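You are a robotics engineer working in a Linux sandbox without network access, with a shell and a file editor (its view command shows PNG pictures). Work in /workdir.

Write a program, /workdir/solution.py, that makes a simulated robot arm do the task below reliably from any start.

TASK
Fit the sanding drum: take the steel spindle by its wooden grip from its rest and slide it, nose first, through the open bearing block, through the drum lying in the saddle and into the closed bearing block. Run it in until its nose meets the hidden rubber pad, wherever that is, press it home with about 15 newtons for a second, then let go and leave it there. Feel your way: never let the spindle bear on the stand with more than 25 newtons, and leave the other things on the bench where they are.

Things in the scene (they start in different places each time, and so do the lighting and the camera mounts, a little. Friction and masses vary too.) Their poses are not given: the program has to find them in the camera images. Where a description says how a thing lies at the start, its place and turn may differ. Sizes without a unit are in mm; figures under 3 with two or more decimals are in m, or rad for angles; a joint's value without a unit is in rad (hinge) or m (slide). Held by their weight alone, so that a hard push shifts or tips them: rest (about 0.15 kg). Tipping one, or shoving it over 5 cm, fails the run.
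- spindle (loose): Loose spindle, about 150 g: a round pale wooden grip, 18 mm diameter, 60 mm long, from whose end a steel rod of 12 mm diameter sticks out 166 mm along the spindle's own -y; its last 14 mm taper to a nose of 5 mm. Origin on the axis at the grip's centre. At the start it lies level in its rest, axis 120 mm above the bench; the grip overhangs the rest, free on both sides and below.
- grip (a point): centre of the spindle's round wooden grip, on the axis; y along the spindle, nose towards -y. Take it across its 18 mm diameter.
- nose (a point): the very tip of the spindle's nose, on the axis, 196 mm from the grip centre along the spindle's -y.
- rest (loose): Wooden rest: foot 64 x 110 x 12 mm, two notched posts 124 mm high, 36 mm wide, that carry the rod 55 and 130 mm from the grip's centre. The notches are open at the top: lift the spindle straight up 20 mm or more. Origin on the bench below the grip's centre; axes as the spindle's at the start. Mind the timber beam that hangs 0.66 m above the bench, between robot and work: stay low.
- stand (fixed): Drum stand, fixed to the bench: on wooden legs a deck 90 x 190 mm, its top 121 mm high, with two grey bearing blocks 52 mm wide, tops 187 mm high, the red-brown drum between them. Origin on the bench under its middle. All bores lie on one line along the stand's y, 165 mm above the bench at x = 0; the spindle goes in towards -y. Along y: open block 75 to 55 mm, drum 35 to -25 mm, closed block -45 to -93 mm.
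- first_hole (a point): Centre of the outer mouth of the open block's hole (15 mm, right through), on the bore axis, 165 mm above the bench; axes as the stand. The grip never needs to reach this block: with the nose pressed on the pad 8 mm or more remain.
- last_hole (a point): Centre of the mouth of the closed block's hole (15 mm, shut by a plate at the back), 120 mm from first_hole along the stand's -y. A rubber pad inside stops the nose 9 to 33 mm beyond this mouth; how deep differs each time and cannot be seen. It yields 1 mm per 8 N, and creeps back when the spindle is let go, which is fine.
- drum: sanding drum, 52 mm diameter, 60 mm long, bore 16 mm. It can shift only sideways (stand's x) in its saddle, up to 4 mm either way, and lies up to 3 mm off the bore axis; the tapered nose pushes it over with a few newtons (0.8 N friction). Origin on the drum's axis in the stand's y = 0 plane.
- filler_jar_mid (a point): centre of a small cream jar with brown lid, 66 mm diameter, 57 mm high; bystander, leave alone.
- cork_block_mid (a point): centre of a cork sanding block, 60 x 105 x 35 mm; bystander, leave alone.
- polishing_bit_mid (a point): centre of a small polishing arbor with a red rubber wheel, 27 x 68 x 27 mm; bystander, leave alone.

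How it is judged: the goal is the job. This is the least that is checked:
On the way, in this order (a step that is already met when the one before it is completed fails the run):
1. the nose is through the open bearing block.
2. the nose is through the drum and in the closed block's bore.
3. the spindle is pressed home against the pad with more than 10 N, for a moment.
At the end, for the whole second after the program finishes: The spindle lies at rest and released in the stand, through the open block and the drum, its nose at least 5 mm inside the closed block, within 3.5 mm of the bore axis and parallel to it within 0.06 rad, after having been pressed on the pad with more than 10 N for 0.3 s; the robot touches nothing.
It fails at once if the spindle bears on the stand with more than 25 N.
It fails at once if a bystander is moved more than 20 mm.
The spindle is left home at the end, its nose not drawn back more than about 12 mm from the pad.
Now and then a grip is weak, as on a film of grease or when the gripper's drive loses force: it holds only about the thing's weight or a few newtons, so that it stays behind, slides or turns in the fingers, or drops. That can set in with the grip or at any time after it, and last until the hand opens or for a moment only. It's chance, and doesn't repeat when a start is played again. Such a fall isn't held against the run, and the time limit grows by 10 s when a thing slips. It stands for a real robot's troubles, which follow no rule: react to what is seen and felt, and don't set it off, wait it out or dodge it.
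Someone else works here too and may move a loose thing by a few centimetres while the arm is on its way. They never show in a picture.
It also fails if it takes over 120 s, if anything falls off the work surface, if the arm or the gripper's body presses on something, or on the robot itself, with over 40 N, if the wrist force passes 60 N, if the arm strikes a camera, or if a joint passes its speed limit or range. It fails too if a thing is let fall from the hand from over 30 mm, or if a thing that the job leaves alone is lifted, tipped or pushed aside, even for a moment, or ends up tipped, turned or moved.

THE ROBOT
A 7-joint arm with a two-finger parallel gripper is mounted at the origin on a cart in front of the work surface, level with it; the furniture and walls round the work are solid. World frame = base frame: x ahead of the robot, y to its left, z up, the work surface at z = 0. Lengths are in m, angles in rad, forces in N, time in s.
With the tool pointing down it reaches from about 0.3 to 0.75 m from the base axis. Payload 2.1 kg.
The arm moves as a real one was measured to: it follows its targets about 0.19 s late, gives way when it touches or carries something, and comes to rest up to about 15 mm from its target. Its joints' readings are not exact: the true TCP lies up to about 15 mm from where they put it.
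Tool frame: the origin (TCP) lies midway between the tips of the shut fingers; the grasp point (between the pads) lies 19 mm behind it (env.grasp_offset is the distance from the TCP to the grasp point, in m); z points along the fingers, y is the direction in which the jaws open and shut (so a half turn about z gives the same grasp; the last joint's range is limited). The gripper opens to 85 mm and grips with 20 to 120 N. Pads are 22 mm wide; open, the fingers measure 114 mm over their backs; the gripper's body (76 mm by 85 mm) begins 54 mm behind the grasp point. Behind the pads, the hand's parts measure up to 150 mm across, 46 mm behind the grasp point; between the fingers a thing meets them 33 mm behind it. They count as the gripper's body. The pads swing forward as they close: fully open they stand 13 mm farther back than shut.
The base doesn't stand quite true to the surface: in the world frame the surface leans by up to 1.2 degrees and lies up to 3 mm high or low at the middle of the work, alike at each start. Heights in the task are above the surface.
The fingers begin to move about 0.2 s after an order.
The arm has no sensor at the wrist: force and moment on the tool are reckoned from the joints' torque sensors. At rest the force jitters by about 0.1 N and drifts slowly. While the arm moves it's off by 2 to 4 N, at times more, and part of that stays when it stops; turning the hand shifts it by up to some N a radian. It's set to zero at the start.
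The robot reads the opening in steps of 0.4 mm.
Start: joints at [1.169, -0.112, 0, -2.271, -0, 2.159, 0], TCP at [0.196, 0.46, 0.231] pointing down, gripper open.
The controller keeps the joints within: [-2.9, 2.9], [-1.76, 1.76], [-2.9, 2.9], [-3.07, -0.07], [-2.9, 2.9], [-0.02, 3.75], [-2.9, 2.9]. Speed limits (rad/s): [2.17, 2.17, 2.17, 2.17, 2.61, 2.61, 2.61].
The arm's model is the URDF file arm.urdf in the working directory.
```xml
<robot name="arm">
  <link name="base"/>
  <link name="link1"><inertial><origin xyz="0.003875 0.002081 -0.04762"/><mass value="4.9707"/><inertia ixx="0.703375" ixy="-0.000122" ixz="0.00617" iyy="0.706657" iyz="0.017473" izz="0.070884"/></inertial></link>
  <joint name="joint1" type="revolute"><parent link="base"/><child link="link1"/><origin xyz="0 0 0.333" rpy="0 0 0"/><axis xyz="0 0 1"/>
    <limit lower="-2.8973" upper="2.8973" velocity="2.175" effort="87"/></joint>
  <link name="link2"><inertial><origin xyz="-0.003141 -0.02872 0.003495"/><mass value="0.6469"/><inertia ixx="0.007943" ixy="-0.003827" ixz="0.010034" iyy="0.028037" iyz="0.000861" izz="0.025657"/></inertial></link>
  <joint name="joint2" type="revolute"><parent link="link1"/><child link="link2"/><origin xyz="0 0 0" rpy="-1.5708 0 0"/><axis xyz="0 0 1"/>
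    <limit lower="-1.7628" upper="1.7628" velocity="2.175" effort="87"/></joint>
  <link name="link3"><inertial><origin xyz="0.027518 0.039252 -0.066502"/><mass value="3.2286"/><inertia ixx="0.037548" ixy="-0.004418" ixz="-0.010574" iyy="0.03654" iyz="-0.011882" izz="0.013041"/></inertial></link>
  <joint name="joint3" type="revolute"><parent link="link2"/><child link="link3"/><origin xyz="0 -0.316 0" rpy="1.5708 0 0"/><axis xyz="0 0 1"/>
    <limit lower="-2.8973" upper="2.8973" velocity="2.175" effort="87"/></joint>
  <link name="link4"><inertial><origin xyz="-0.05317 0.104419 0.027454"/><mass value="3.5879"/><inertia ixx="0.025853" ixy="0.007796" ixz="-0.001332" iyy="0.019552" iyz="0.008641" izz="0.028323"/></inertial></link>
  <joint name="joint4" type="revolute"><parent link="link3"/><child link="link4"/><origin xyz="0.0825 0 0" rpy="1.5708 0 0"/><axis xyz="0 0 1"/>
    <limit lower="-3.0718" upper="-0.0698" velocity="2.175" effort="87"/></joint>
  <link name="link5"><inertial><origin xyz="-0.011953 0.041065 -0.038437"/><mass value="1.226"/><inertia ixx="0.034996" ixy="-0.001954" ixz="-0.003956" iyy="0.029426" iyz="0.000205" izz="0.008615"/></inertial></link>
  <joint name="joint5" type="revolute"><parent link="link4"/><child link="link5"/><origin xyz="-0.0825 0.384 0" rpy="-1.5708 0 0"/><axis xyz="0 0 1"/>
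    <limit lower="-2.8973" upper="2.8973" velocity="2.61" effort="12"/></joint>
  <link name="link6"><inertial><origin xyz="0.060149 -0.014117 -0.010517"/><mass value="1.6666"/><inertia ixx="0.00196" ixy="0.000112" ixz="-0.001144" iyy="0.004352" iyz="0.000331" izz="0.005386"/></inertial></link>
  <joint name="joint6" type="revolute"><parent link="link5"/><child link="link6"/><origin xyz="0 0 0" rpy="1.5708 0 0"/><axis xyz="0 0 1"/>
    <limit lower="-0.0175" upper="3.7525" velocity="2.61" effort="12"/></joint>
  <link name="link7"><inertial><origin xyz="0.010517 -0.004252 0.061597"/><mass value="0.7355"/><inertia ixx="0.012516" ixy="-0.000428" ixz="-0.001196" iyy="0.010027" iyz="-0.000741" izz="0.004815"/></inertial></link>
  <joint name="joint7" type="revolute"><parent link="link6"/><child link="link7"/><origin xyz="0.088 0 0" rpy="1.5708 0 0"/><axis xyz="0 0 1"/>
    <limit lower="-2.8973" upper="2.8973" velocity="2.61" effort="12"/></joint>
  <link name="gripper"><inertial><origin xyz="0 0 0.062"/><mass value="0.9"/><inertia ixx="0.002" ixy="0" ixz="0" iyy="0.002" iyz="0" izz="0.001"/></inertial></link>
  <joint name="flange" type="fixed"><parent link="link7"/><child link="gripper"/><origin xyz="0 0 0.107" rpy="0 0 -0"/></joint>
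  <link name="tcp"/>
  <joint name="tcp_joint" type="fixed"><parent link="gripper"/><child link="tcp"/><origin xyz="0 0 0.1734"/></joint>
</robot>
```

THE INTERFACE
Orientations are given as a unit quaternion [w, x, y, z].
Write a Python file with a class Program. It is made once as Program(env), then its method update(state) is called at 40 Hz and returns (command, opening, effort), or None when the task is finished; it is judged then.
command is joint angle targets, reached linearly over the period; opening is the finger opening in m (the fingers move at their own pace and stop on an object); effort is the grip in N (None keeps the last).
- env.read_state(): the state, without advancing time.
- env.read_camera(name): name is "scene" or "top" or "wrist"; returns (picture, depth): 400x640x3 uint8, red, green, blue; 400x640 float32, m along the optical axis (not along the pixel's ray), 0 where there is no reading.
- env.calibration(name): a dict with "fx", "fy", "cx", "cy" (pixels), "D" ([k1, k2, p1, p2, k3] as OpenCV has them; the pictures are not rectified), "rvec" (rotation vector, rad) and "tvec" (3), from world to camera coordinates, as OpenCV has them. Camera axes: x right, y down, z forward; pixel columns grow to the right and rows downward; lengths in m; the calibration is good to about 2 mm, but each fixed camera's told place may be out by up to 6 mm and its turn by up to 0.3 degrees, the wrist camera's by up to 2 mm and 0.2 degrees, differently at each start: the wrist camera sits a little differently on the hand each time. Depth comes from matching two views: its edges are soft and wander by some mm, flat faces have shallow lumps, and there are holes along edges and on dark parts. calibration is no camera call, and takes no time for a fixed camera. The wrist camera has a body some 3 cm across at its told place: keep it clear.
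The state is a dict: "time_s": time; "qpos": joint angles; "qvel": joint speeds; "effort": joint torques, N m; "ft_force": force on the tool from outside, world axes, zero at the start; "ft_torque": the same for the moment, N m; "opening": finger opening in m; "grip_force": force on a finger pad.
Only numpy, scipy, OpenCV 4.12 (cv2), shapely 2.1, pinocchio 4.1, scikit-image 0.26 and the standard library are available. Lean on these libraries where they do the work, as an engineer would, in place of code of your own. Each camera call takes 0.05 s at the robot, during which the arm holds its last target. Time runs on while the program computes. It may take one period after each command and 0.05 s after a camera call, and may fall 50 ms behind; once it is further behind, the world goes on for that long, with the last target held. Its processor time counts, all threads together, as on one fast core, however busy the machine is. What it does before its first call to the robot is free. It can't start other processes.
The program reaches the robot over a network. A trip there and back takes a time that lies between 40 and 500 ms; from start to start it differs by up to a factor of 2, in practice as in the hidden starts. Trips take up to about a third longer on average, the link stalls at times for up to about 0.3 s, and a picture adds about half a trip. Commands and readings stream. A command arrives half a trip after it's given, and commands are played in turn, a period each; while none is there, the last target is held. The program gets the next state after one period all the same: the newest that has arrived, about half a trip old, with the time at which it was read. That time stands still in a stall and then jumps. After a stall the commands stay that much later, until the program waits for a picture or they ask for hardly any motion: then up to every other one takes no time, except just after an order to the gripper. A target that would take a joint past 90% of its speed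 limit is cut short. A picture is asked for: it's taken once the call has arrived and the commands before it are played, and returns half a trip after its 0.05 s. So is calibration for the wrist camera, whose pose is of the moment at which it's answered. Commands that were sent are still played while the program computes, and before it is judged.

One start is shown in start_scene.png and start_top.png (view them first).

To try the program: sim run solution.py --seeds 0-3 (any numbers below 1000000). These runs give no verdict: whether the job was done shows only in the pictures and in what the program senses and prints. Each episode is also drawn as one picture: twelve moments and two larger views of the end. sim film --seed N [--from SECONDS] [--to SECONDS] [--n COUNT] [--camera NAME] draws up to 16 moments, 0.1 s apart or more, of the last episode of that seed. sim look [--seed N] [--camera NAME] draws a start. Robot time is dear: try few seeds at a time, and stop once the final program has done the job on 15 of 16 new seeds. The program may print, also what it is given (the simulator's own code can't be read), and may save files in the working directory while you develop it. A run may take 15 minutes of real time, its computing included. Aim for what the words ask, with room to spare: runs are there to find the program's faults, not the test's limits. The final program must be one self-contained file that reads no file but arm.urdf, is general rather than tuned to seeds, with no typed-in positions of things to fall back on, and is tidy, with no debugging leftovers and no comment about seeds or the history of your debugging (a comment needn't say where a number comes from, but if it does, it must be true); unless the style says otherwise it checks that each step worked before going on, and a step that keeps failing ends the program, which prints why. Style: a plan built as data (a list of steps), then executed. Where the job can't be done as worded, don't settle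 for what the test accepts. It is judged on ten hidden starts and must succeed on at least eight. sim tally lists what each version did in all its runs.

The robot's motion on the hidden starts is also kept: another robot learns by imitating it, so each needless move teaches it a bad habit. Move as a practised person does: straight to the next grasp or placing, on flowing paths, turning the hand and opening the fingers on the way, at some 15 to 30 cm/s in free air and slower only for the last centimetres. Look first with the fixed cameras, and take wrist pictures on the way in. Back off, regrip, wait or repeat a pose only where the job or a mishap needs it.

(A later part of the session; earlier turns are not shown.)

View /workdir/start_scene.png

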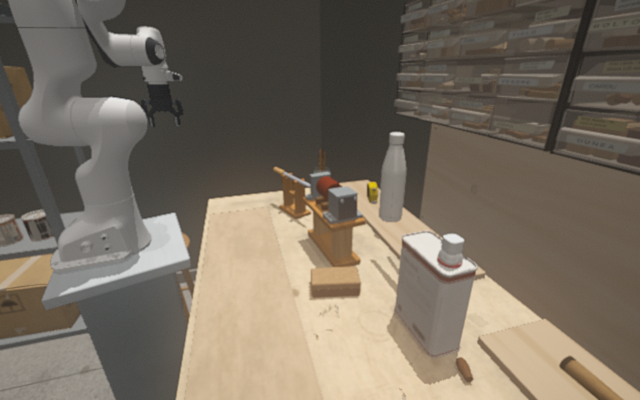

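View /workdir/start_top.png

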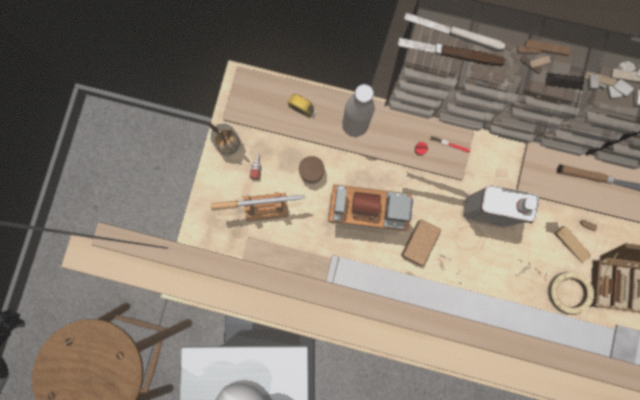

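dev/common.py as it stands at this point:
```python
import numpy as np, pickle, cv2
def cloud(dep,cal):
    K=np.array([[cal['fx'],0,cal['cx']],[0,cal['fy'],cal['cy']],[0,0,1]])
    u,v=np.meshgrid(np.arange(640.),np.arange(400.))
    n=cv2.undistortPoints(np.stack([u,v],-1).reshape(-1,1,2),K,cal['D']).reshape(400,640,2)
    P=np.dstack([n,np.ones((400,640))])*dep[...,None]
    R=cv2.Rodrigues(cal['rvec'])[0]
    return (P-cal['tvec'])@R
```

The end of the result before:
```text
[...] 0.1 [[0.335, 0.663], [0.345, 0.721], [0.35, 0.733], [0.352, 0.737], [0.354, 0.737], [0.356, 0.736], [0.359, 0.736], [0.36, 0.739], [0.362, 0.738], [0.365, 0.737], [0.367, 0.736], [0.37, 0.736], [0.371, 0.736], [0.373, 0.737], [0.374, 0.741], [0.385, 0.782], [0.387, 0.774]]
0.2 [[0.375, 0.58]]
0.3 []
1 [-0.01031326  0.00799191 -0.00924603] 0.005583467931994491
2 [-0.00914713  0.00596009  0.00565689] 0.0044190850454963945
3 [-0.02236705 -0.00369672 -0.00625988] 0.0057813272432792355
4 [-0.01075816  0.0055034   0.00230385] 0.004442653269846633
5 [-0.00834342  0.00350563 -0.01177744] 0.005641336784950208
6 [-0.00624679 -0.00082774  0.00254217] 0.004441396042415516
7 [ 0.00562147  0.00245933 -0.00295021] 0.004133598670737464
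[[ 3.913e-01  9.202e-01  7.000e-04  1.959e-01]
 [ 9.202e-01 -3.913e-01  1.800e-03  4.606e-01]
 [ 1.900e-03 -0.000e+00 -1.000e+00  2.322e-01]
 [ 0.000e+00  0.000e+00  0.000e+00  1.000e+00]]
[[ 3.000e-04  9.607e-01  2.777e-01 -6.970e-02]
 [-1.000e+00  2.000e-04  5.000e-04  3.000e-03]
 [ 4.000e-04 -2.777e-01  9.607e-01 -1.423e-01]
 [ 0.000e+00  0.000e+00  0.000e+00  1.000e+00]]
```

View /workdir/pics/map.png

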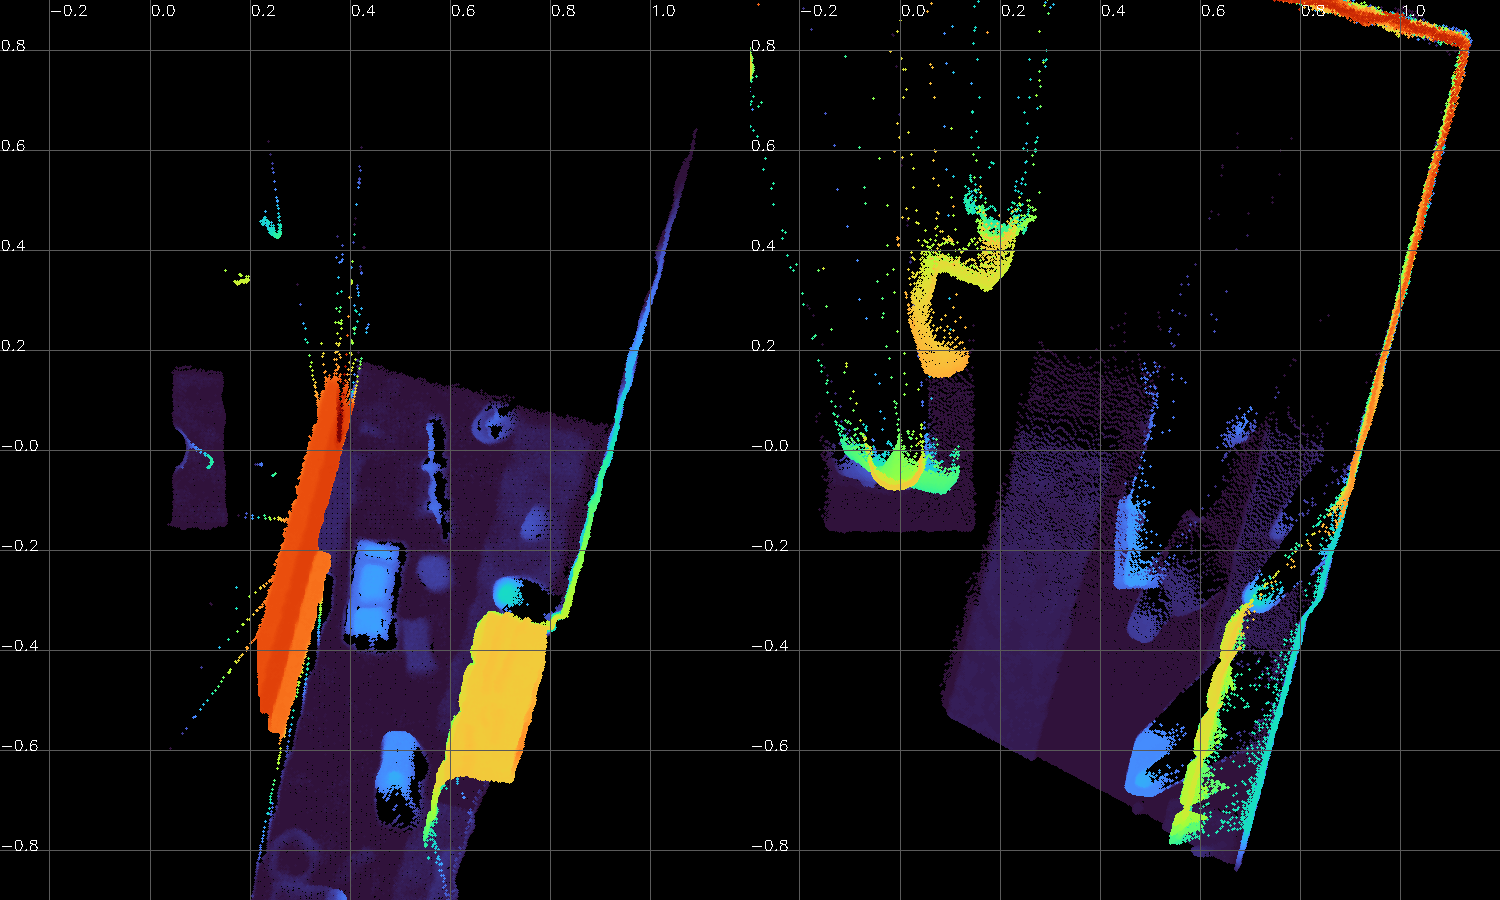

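```bash
cd /workdir; cat > dev/v3.py <<'E'
import sys; sys.path.insert(0,'dev')
from common import *
ims=[]
for i in range(8):
    d=pickle.load(open(f'data/s{i}.pkl','rb'))
    P=cloud(d['top'][1],d['top'][2]); z=P[...,2]
    dv=cv2.applyColorMap(np.uint8(np.clip((z+.02)/.22,0,1)*255),cv2.COLORMAP_TURBO); dv[d['top'][1]==0]=0
    ims.append(cv2.resize(dv[110:290,140:460],None,fx=2.5,fy=2.5,interpolation=cv2.INTER_NEAREST))
cv2.imwrite('pics/tops.png',np.vstack([np.hstack(ims[i:i+2]) for i in range(0,8,2)]))
E
python dev/v3.py
cat > dev/ik.py <<'E'
import numpy as np, pinocchio as pin
np.set_printoptions(precision=2,suppress=True,linewidth=200)
m=pin.buildModelFromUrdf('arm.urdf'); da=m.createData(); F=m.getFrameId('tcp')
q0=np.array([1.169, -0.112, 0, -2.271, -0, 2.159, 0])
def pose(p,yaw,th):
    n=np.array([np.sin(yaw),-np.cos(yaw),0]); up=np.array([0,0,1.])
    z=np.sin(th)*n-np.cos(th)*up; x=-(np.cos(th)*n+np.sin(th)*up)
    return pin.SE3(np.c_[x,np.cross(z,x),z],p+.0187*z)
def ik(T,q):
    for i in range(300):
        J=pin.computeFrameJacobian(m,da,q,F,pin.LOCAL_WORLD_ALIGNED); pin.framesForwardKinematics(m,da,q); M=da.oMf[F]
        e=np.r_[T.translation-M.translation,pin.log3(T.rotation@M.rotation.T)]
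        dq=J.T@np.linalg.solve(J@J.T+1e-4*np.eye(6),e); q=q+dq*min(1,.05/abs(dq).max())
    return q,np.linalg.norm(e),np.linalg.svd(J)[1][-1],da.oMi[4].translation.copy(),da.oMi[5].translation.copy()
for th in (55,62):
  for p,yaw in (((.57,.05,.12),0),((.6,.15,.12),-.25),((.4,.15,.12),.7),((.45,0,.165),0),((.42,-.2,.165),-.15),((.42,-.2,.165),.15),((.58,.15,.165),0),((.58,-.05,.165),0)):
    print(th,p,yaw,*ik(pose(np.array(p),yaw,np.radians(th)),q0))
E
python dev/ik.py
```

View /workdir/pics/tops.png

```text
55 (0.57, 0.05, 0.12) 0 [ 0.76  0.61 -0.4  -1.84 -0.68  1.9  -0.79] 3.5772867287275555e-16 0.17512317936233482 [0.2  0.15 0.55] [0.51 0.23 0.32]
55 (0.6, 0.15, 0.12) -0.25 [ 0.74  0.98 -0.35 -1.18 -0.41  1.45 -0.8 ] 1.527944294289088e-16 0.0983100024939801 [0.25 0.18 0.45] [0.58 0.34 0.32]
55 (0.4, 0.15, 0.12) 0.7 [ 0.98  0.1  -0.2  -2.58 -1.19  2.09 -0.54] 9.462890679973571e-17 0.21083294410752354 [0.08 0.08 0.64] [0.26 0.25 0.33]
55 (0.45, 0, 0.165) 0 [ 0.79  0.19 -0.39 -2.32 -0.84  1.88 -0.65] 1.4021077778843299e-16 0.20800771495399176 [0.12 0.07 0.63] [0.4  0.17 0.37]
55 (0.42, -0.2, 0.165) -0.15 [ 0.54  0.09 -0.6  -2.47 -1.09  2.05 -0.69] 3.0777725540434613e-16 0.18441924744050378 [0.11 0.01 0.64] [ 0.39 -0.02  0.37]
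55 (0.42, -0.2, 0.165) 0.15 [ 0.5  -0.06 -0.6  -2.63 -1.43  2.18 -0.69] 2.906993838754978e-16 0.16785085954901632 [ 0.07 -0.02  0.65] [ 0.34 -0.03  0.37]
55 (0.58, 0.15, 0.165) 0 [ 0.83  0.68 -0.34 -1.58 -0.6   1.66 -0.83] 1.3640457296536157e-16 0.14865643703698153 [0.2  0.17 0.53] [0.51 0.33 0.36]
55 (0.58, -0.05, 0.165) 0 [ 0.68  0.48 -0.48 -1.96 -0.8   1.98 -0.87] 7.432681664926029e-17 0.18200061208922252 [0.19 0.1  0.58] [0.51 0.13 0.36]
62 (0.57, 0.05, 0.12) 0 [ 0.79  0.68 -0.4  -1.79 -0.73  1.8  -0.75] 2.525994427833842e-16 0.1718469307102564 [0.21 0.16 0.53] [0.51 0.25 0.3 ]
62 (0.6, 0.15, 0.12) -0.25 [ 0.74  1.09 -0.36 -1.03 -0.46  1.32 -0.81] 3.2661402962096235e-16 0.0791438650222094 [0.25 0.19 0.41] [0.59 0.36 0.3 ]
62 (0.4, 0.15, 0.12) 0.7 [ 1.02  0.18 -0.18 -2.55 -1.22  1.99 -0.46] 2.759341812836129e-16 0.21465553610679303 [0.08 0.11 0.63] [0.25 0.27 0.31]
62 (0.45, 0, 0.165) 0 [ 0.81  0.27 -0.37 -2.28 -0.87  1.8  -0.6 ] 2.494657938001196e-16 0.20918700121043027 [0.13 0.09 0.62] [0.4  0.2  0.35]
62 (0.42, -0.2, 0.165) -0.15 [ 0.57  0.17 -0.57 -2.44 -1.12  1.98 -0.62] 2.878170394572122e-16 0.18995941564807234 [0.13 0.03 0.63] [0.4  0.   0.35]
62 (0.42, -0.2, 0.165) 0.15 [ 0.52  0.01 -0.56 -2.63 -1.47  2.09 -0.58] 3.9126541734839916e-16 0.17276886586998197 [ 0.08 -0.    0.65] [ 0.34 -0.01  0.35]
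62 (0.58, 0.15, 0.165) 0 [ 0.84  0.76 -0.33 -1.51 -0.65  1.56 -0.82] 4.99206156647102e-16 0.14223646916185437 [0.2  0.19 0.51] [0.52 0.35 0.34]
62 (0.58, -0.05, 0.165) 0 [ 0.7   0.54 -0.47 -1.93 -0.86  1.9  -0.81] 1.2577299211114657e-16 0.18235818248178623 [0.2  0.12 0.57] [0.52 0.15 0.34]
```

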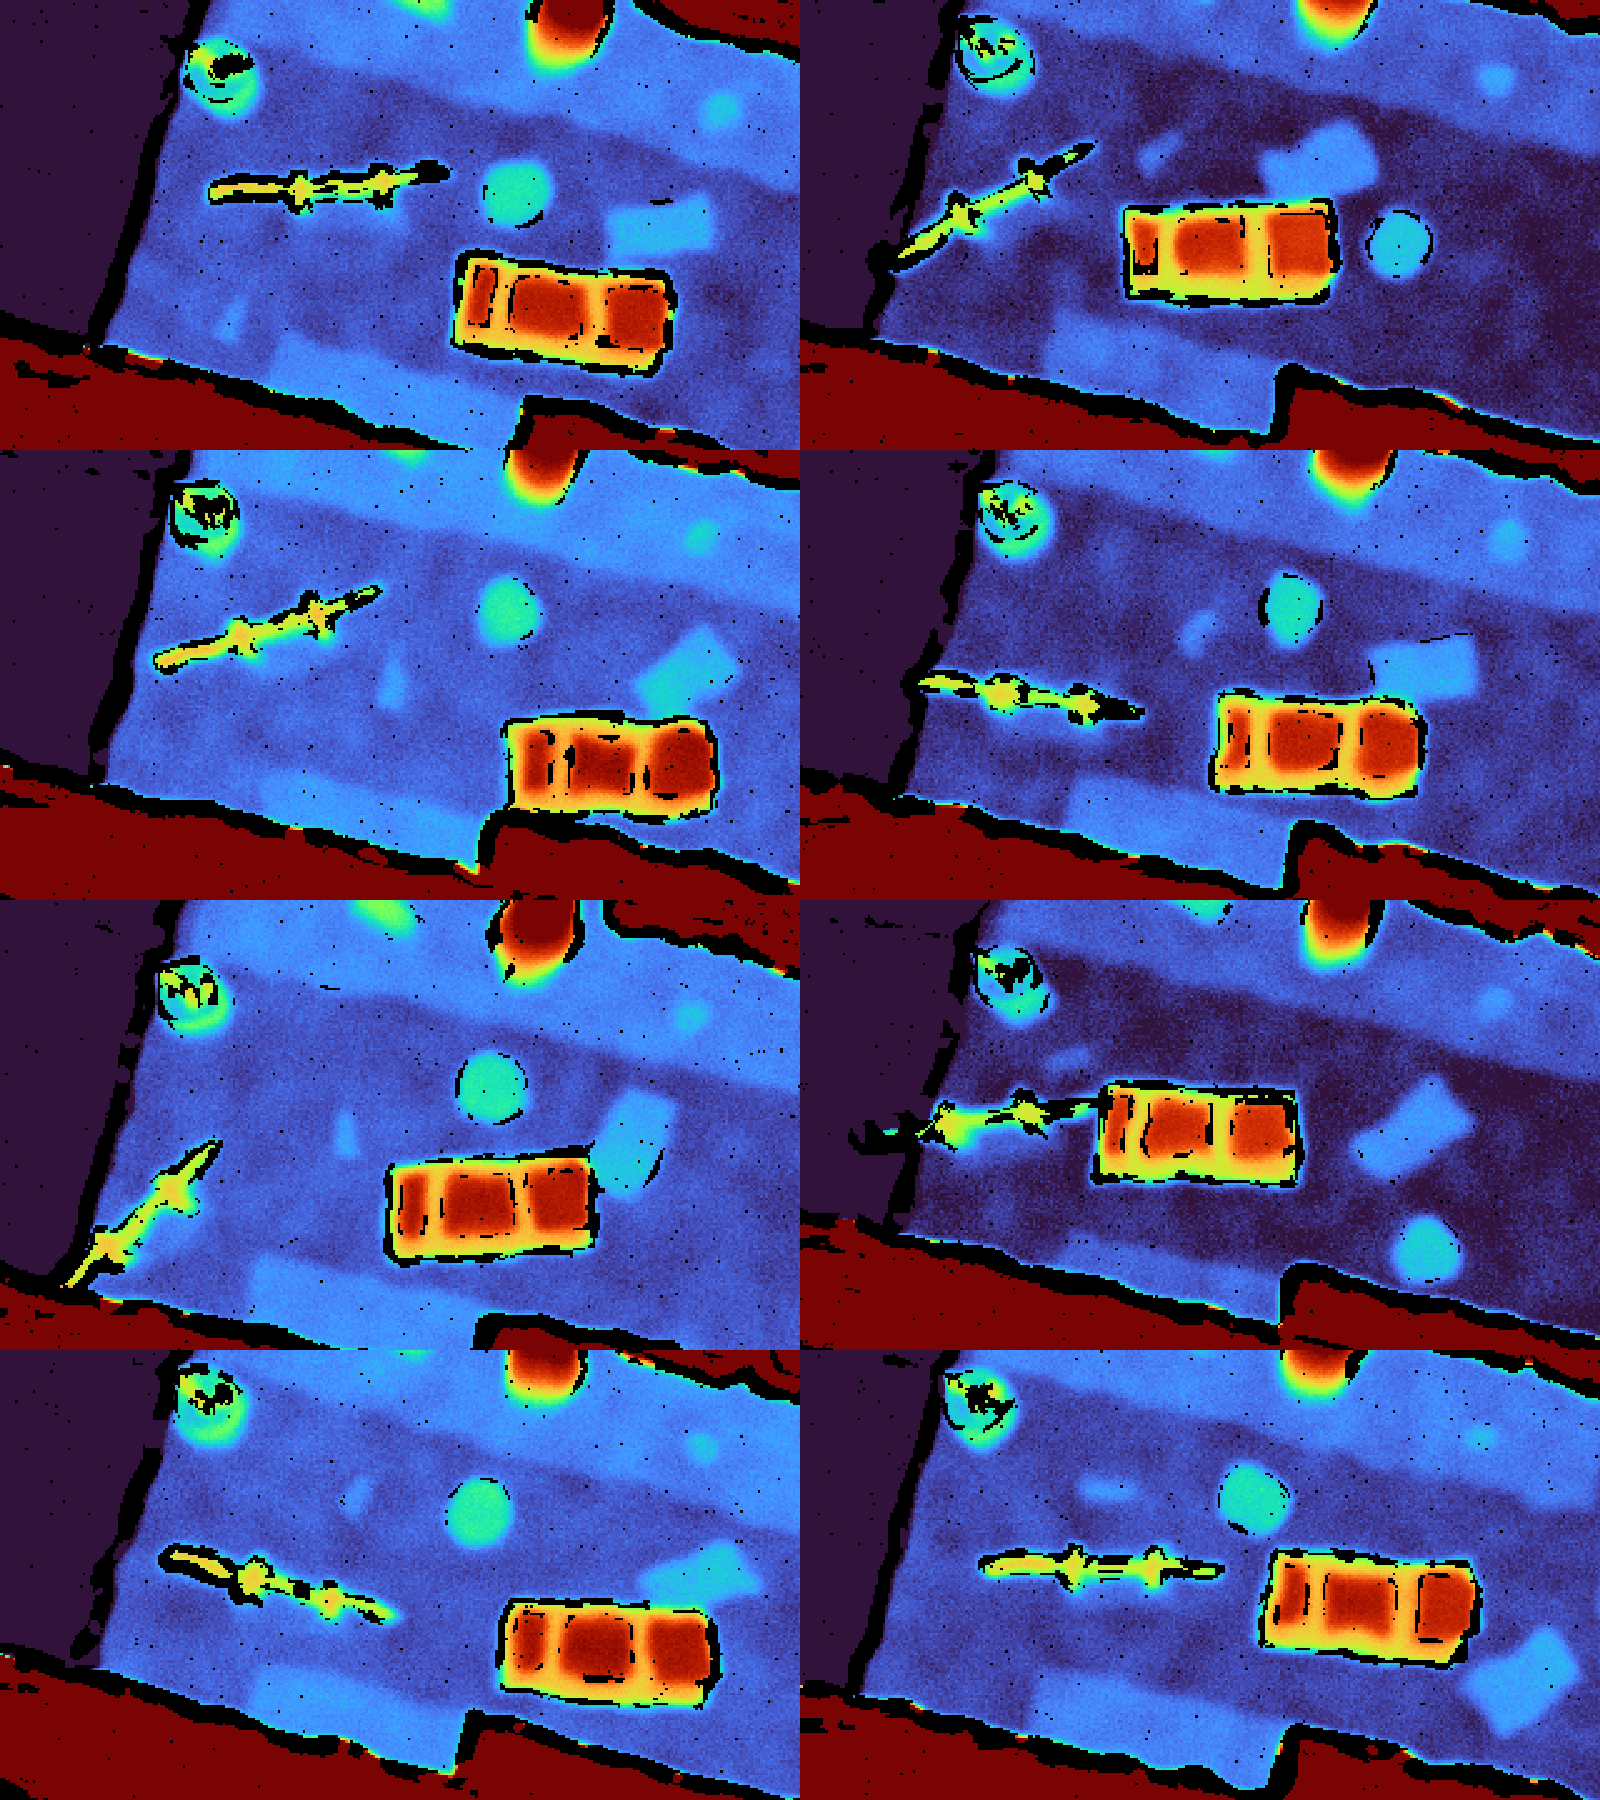

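```bash
cd /workdir; cat > dev/base.py <<'E'
import cv2
import numpy as np
import pinocchio as pin
from scipy import ndimage
UP=np.array([0,0,1.])
class View:
    def __init__(self, rgb, depth, cal, pose=None):
        self.rgb, self.depth = rgb, depth
        self.K = np.array([[cal['fx'], 0, cal['cx']], [0, cal['fy'], cal['cy']], [0, 0, 1]])
        self.D = np.asarray(cal['D'], float)
        self.pose = pose if pose is not None else pin.SE3(pin.exp3(np.asarray(cal['rvec'])), np.asarray(cal['tvec'])).inverse()
    def project(self, pts):
        c = (pts - self.pose.translation) @ self.pose.rotation
        n = c[..., :2] / np.maximum(c[..., 2:], 1e-3)
        r2 = np.minimum((n * n).sum(-1, keepdims=True), 2)
        return n * (1 + self.D[0] * r2) * self.K[[0, 1], [0, 1]] + self.K[:2, 2]
    def cloud(self, step=1):
        v, u = np.nonzero(self.depth[::step, ::step] > 0)
        v, u = v * step, u * step
        n = cv2.undistortPoints(np.c_[u, v].astype(np.float32)[:, None], self.K, self.D)[:, 0]
        c = np.c_[n, np.ones(len(n))] * self.depth[v, u, None]
        return c @ self.pose.rotation.T + self.pose.translation, self.rgb[v, u].astype(np.float32)
def frame(p,yaw): return pin.SE3(pin.exp3(UP*yaw),np.array(p,float))
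CELL=.004; X0,Y0,NX,NY=.25,-.6,130,240
def search(layers, tmpl, yaws, half):
    g=np.arange(-half,half+1)*CELL; X,Y=np.meshgrid(g,g,indexing='ij'); best=(-1e9,)
    for a in yaws:
        x,y=np.cos(a)*X+np.sin(a)*Y,-np.sin(a)*X+np.cos(a)*Y
        s=sum(cv2.filter2D(l,-1,k.astype(np.float32),borderType=cv2.BORDER_CONSTANT) for l,k in zip(layers,tmpl(x,y)))
        i,j=np.unravel_index(s.argmax(),s.shape)
        if s[i,j]>best[0]: best=(s[i,j],X0+i*CELL,Y0+j*CELL,a)
    return best
def survey(view):
    P,C=view.cloud()
    ok=(P[:,0]>X0)&(P[:,0]<X0+(NX-1)*CELL)&(P[:,1]>Y0)&(P[:,1]<Y0+(NY-1)*CELL)&(P[:,2]>-.05)&(P[:,2]<.3)
    P,C=P[ok],C[ok]
    P[:,2]-=np.median(P[P[:,2]<.03,2])
    H=np.zeros((NX,NY),np.float32); ij=np.round((P[:,:2]-[X0,Y0])/CELL).astype(int)
    np.maximum.at(H,(ij[:,0],ij[:,1]),P[:,2])
    def box(x,y,w,a,b): return (abs(x)<w/2)&(y>a)&(y<b)
    def st(x,y):
        top=box(x,y,.052,.055,.075)|box(x,y,.052,-.025,.035)|box(x,y,.052,-.093,-.045)
        deck=box(x,y,.09,-.1,.09)
        return 1.*top-1.*(deck&~top), .5*deck-.5*(box(x,y,.13,-.125,.115)&~deck)
    L=[np.float32((H>.16)&(H<.21)),np.float32(H>.09)]
    s=search(L,st,np.arange(-np.pi,np.pi,.1),36); s=search(L,st,s[3]+np.arange(-.08,.081,.02),36)
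    stand=frame([s[1],s[2],0],s[3])
    X,Y=np.meshgrid(X0+np.arange(NX)*CELL,Y0+np.arange(NY)*CELL,indexing='ij')
    G=np.dstack([X,Y,0*X+.124]); l=(G-stand.translation)@stand.rotation
    M=np.float32((H>.07)&(H<.15)&~box(l[...,0],l[...,1],.11,-.115,.1)); M[H>.15]=-1
    M[box(l[...,0],l[...,1],.11,-.115,.1)]=0
    uv=view.project(G).astype(np.float32); c=cv2.remap(view.rgb,uv[...,0],uv[...,1],cv2.INTER_LINEAR).astype(np.float32)
    W=(c[...,0]-c[...,2])/(c[...,0]+c[...,2]+1)
    def sp(x,y):
        y=y-.083
        b=box(x,y,.016,-.19,.03)|box(x,y,.036,-.063,-.047)|box(x,y,.036,-.138,-.122)
        g,r=box(x,y,.012,-.028,.028),box(x,y,.008,-.18,-.035)
        return 1.*b-.5*(box(x,y,.07,-.22,.055)&~b), 150*(g/g.sum()-r/r.sum())
    s2=search([M,W],sp,np.arange(-np.pi,np.pi,.07),36); s2=search([M,W],sp,s2[3]+np.arange(-.06,.061,.015),36)
    return stand,frame([s2[1],s2[2],.12],s2[3])*frame([0,.083,0],0),s,s2
E
cat > dev/v4.py <<'E'
import sys,time; sys.path.insert(0,'dev')
from base import *
import pickle
ims=[]
for i in range(8):
    d=pickle.load(open(f'data/s{i}.pkl','rb')); v=View(*d['top'])
    t=time.time(); st,sp,a,b=survey(v); print(i,np.round(a,3),np.round(b,3),sp.translation.round(3),time.time()-t)
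    im=cv2.resize(v.rgb,None,fx=2.5,fy=2.5,interpolation=cv2.INTER_CUBIC)
    for T,pts in ((st,[[x,y,.187] for x in(-.026,.026) for y in (.075,.055,-.045,-.093)]),(sp,[[0,y,0] for y in (.03,-.03,-.196)])):
        for u in v.project(np.array(pts)@T.rotation.T+T.translation): cv2.circle(im,tuple(int(x) for x in (u+.5)*2.5),2,(0,255,0),-1)
    ims.append(im[275:725,350:1150])
cv2.imwrite('pics/tops.png',np.vstack([np.hstack(ims[i:i+2]) for i in range(0,8,2)])[...,::-1])
E
OMP_NUM_THREADS=1 python dev/v4.py
```

View /workdir/pics/tops.png

```text
0 [ 7.825e+02  4.460e-01 -2.720e-01 -1.220e-01] [ 1.70492e+02  5.66000e-01 -6.40000e-02  7.80000e-02] [0.559 0.019 0.12 ] 1.5623657703399658
1 [ 7.96e+02  4.70e-01 -1.64e-01 -2.00e-03] [1.6131e+02 5.2200e-01 5.2000e-02 4.9800e-01] [0.482 0.125 0.12 ] 1.5120532512664795
2 [ 7.765e+02  4.180e-01 -3.320e-01 -6.200e-02] [ 2.00824e+02  5.62000e-01 -1.60000e-02  2.73000e-01] [0.54  0.064 0.12 ] 1.4333851337432861
3 [ 8.01e+02  4.42e-01 -2.44e-01 -6.20e-02] [ 1.87331e+02  4.90000e-01  1.60000e-02 -1.42000e-01] [0.502 0.098 0.12 ] 1.301584005355835
4 [ 8.10e+02  4.50e-01 -2.24e-01 -2.00e-03] [1.77765e+02 4.46000e-01 1.04000e-01 7.23000e-01] [0.391 0.166 0.12 ] 1.5463814735412598
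5 [ 7.40e+02  5.10e-01 -1.32e-01 -8.20e-02] [1.41397e+02 5.30000e-01 6.40000e-02 1.33000e-01] [0.519 0.146 0.12 ] 1.288189172744751
6 [ 8.175e+02  4.380e-01 -3.400e-01 -4.200e-02] [ 1.93332e+02  4.94000e-01 -3.60000e-02 -2.47000e-01] [0.514 0.044 0.12 ] 1.3253092765808105
7 [ 8.01e+02  4.74e-01 -3.16e-01 -1.22e-01] [ 2.09977e+02  5.14000e-01 -7.60000e-02 -1.70000e-02] [0.515 0.007 0.12 ] 1.5013062953948975
```

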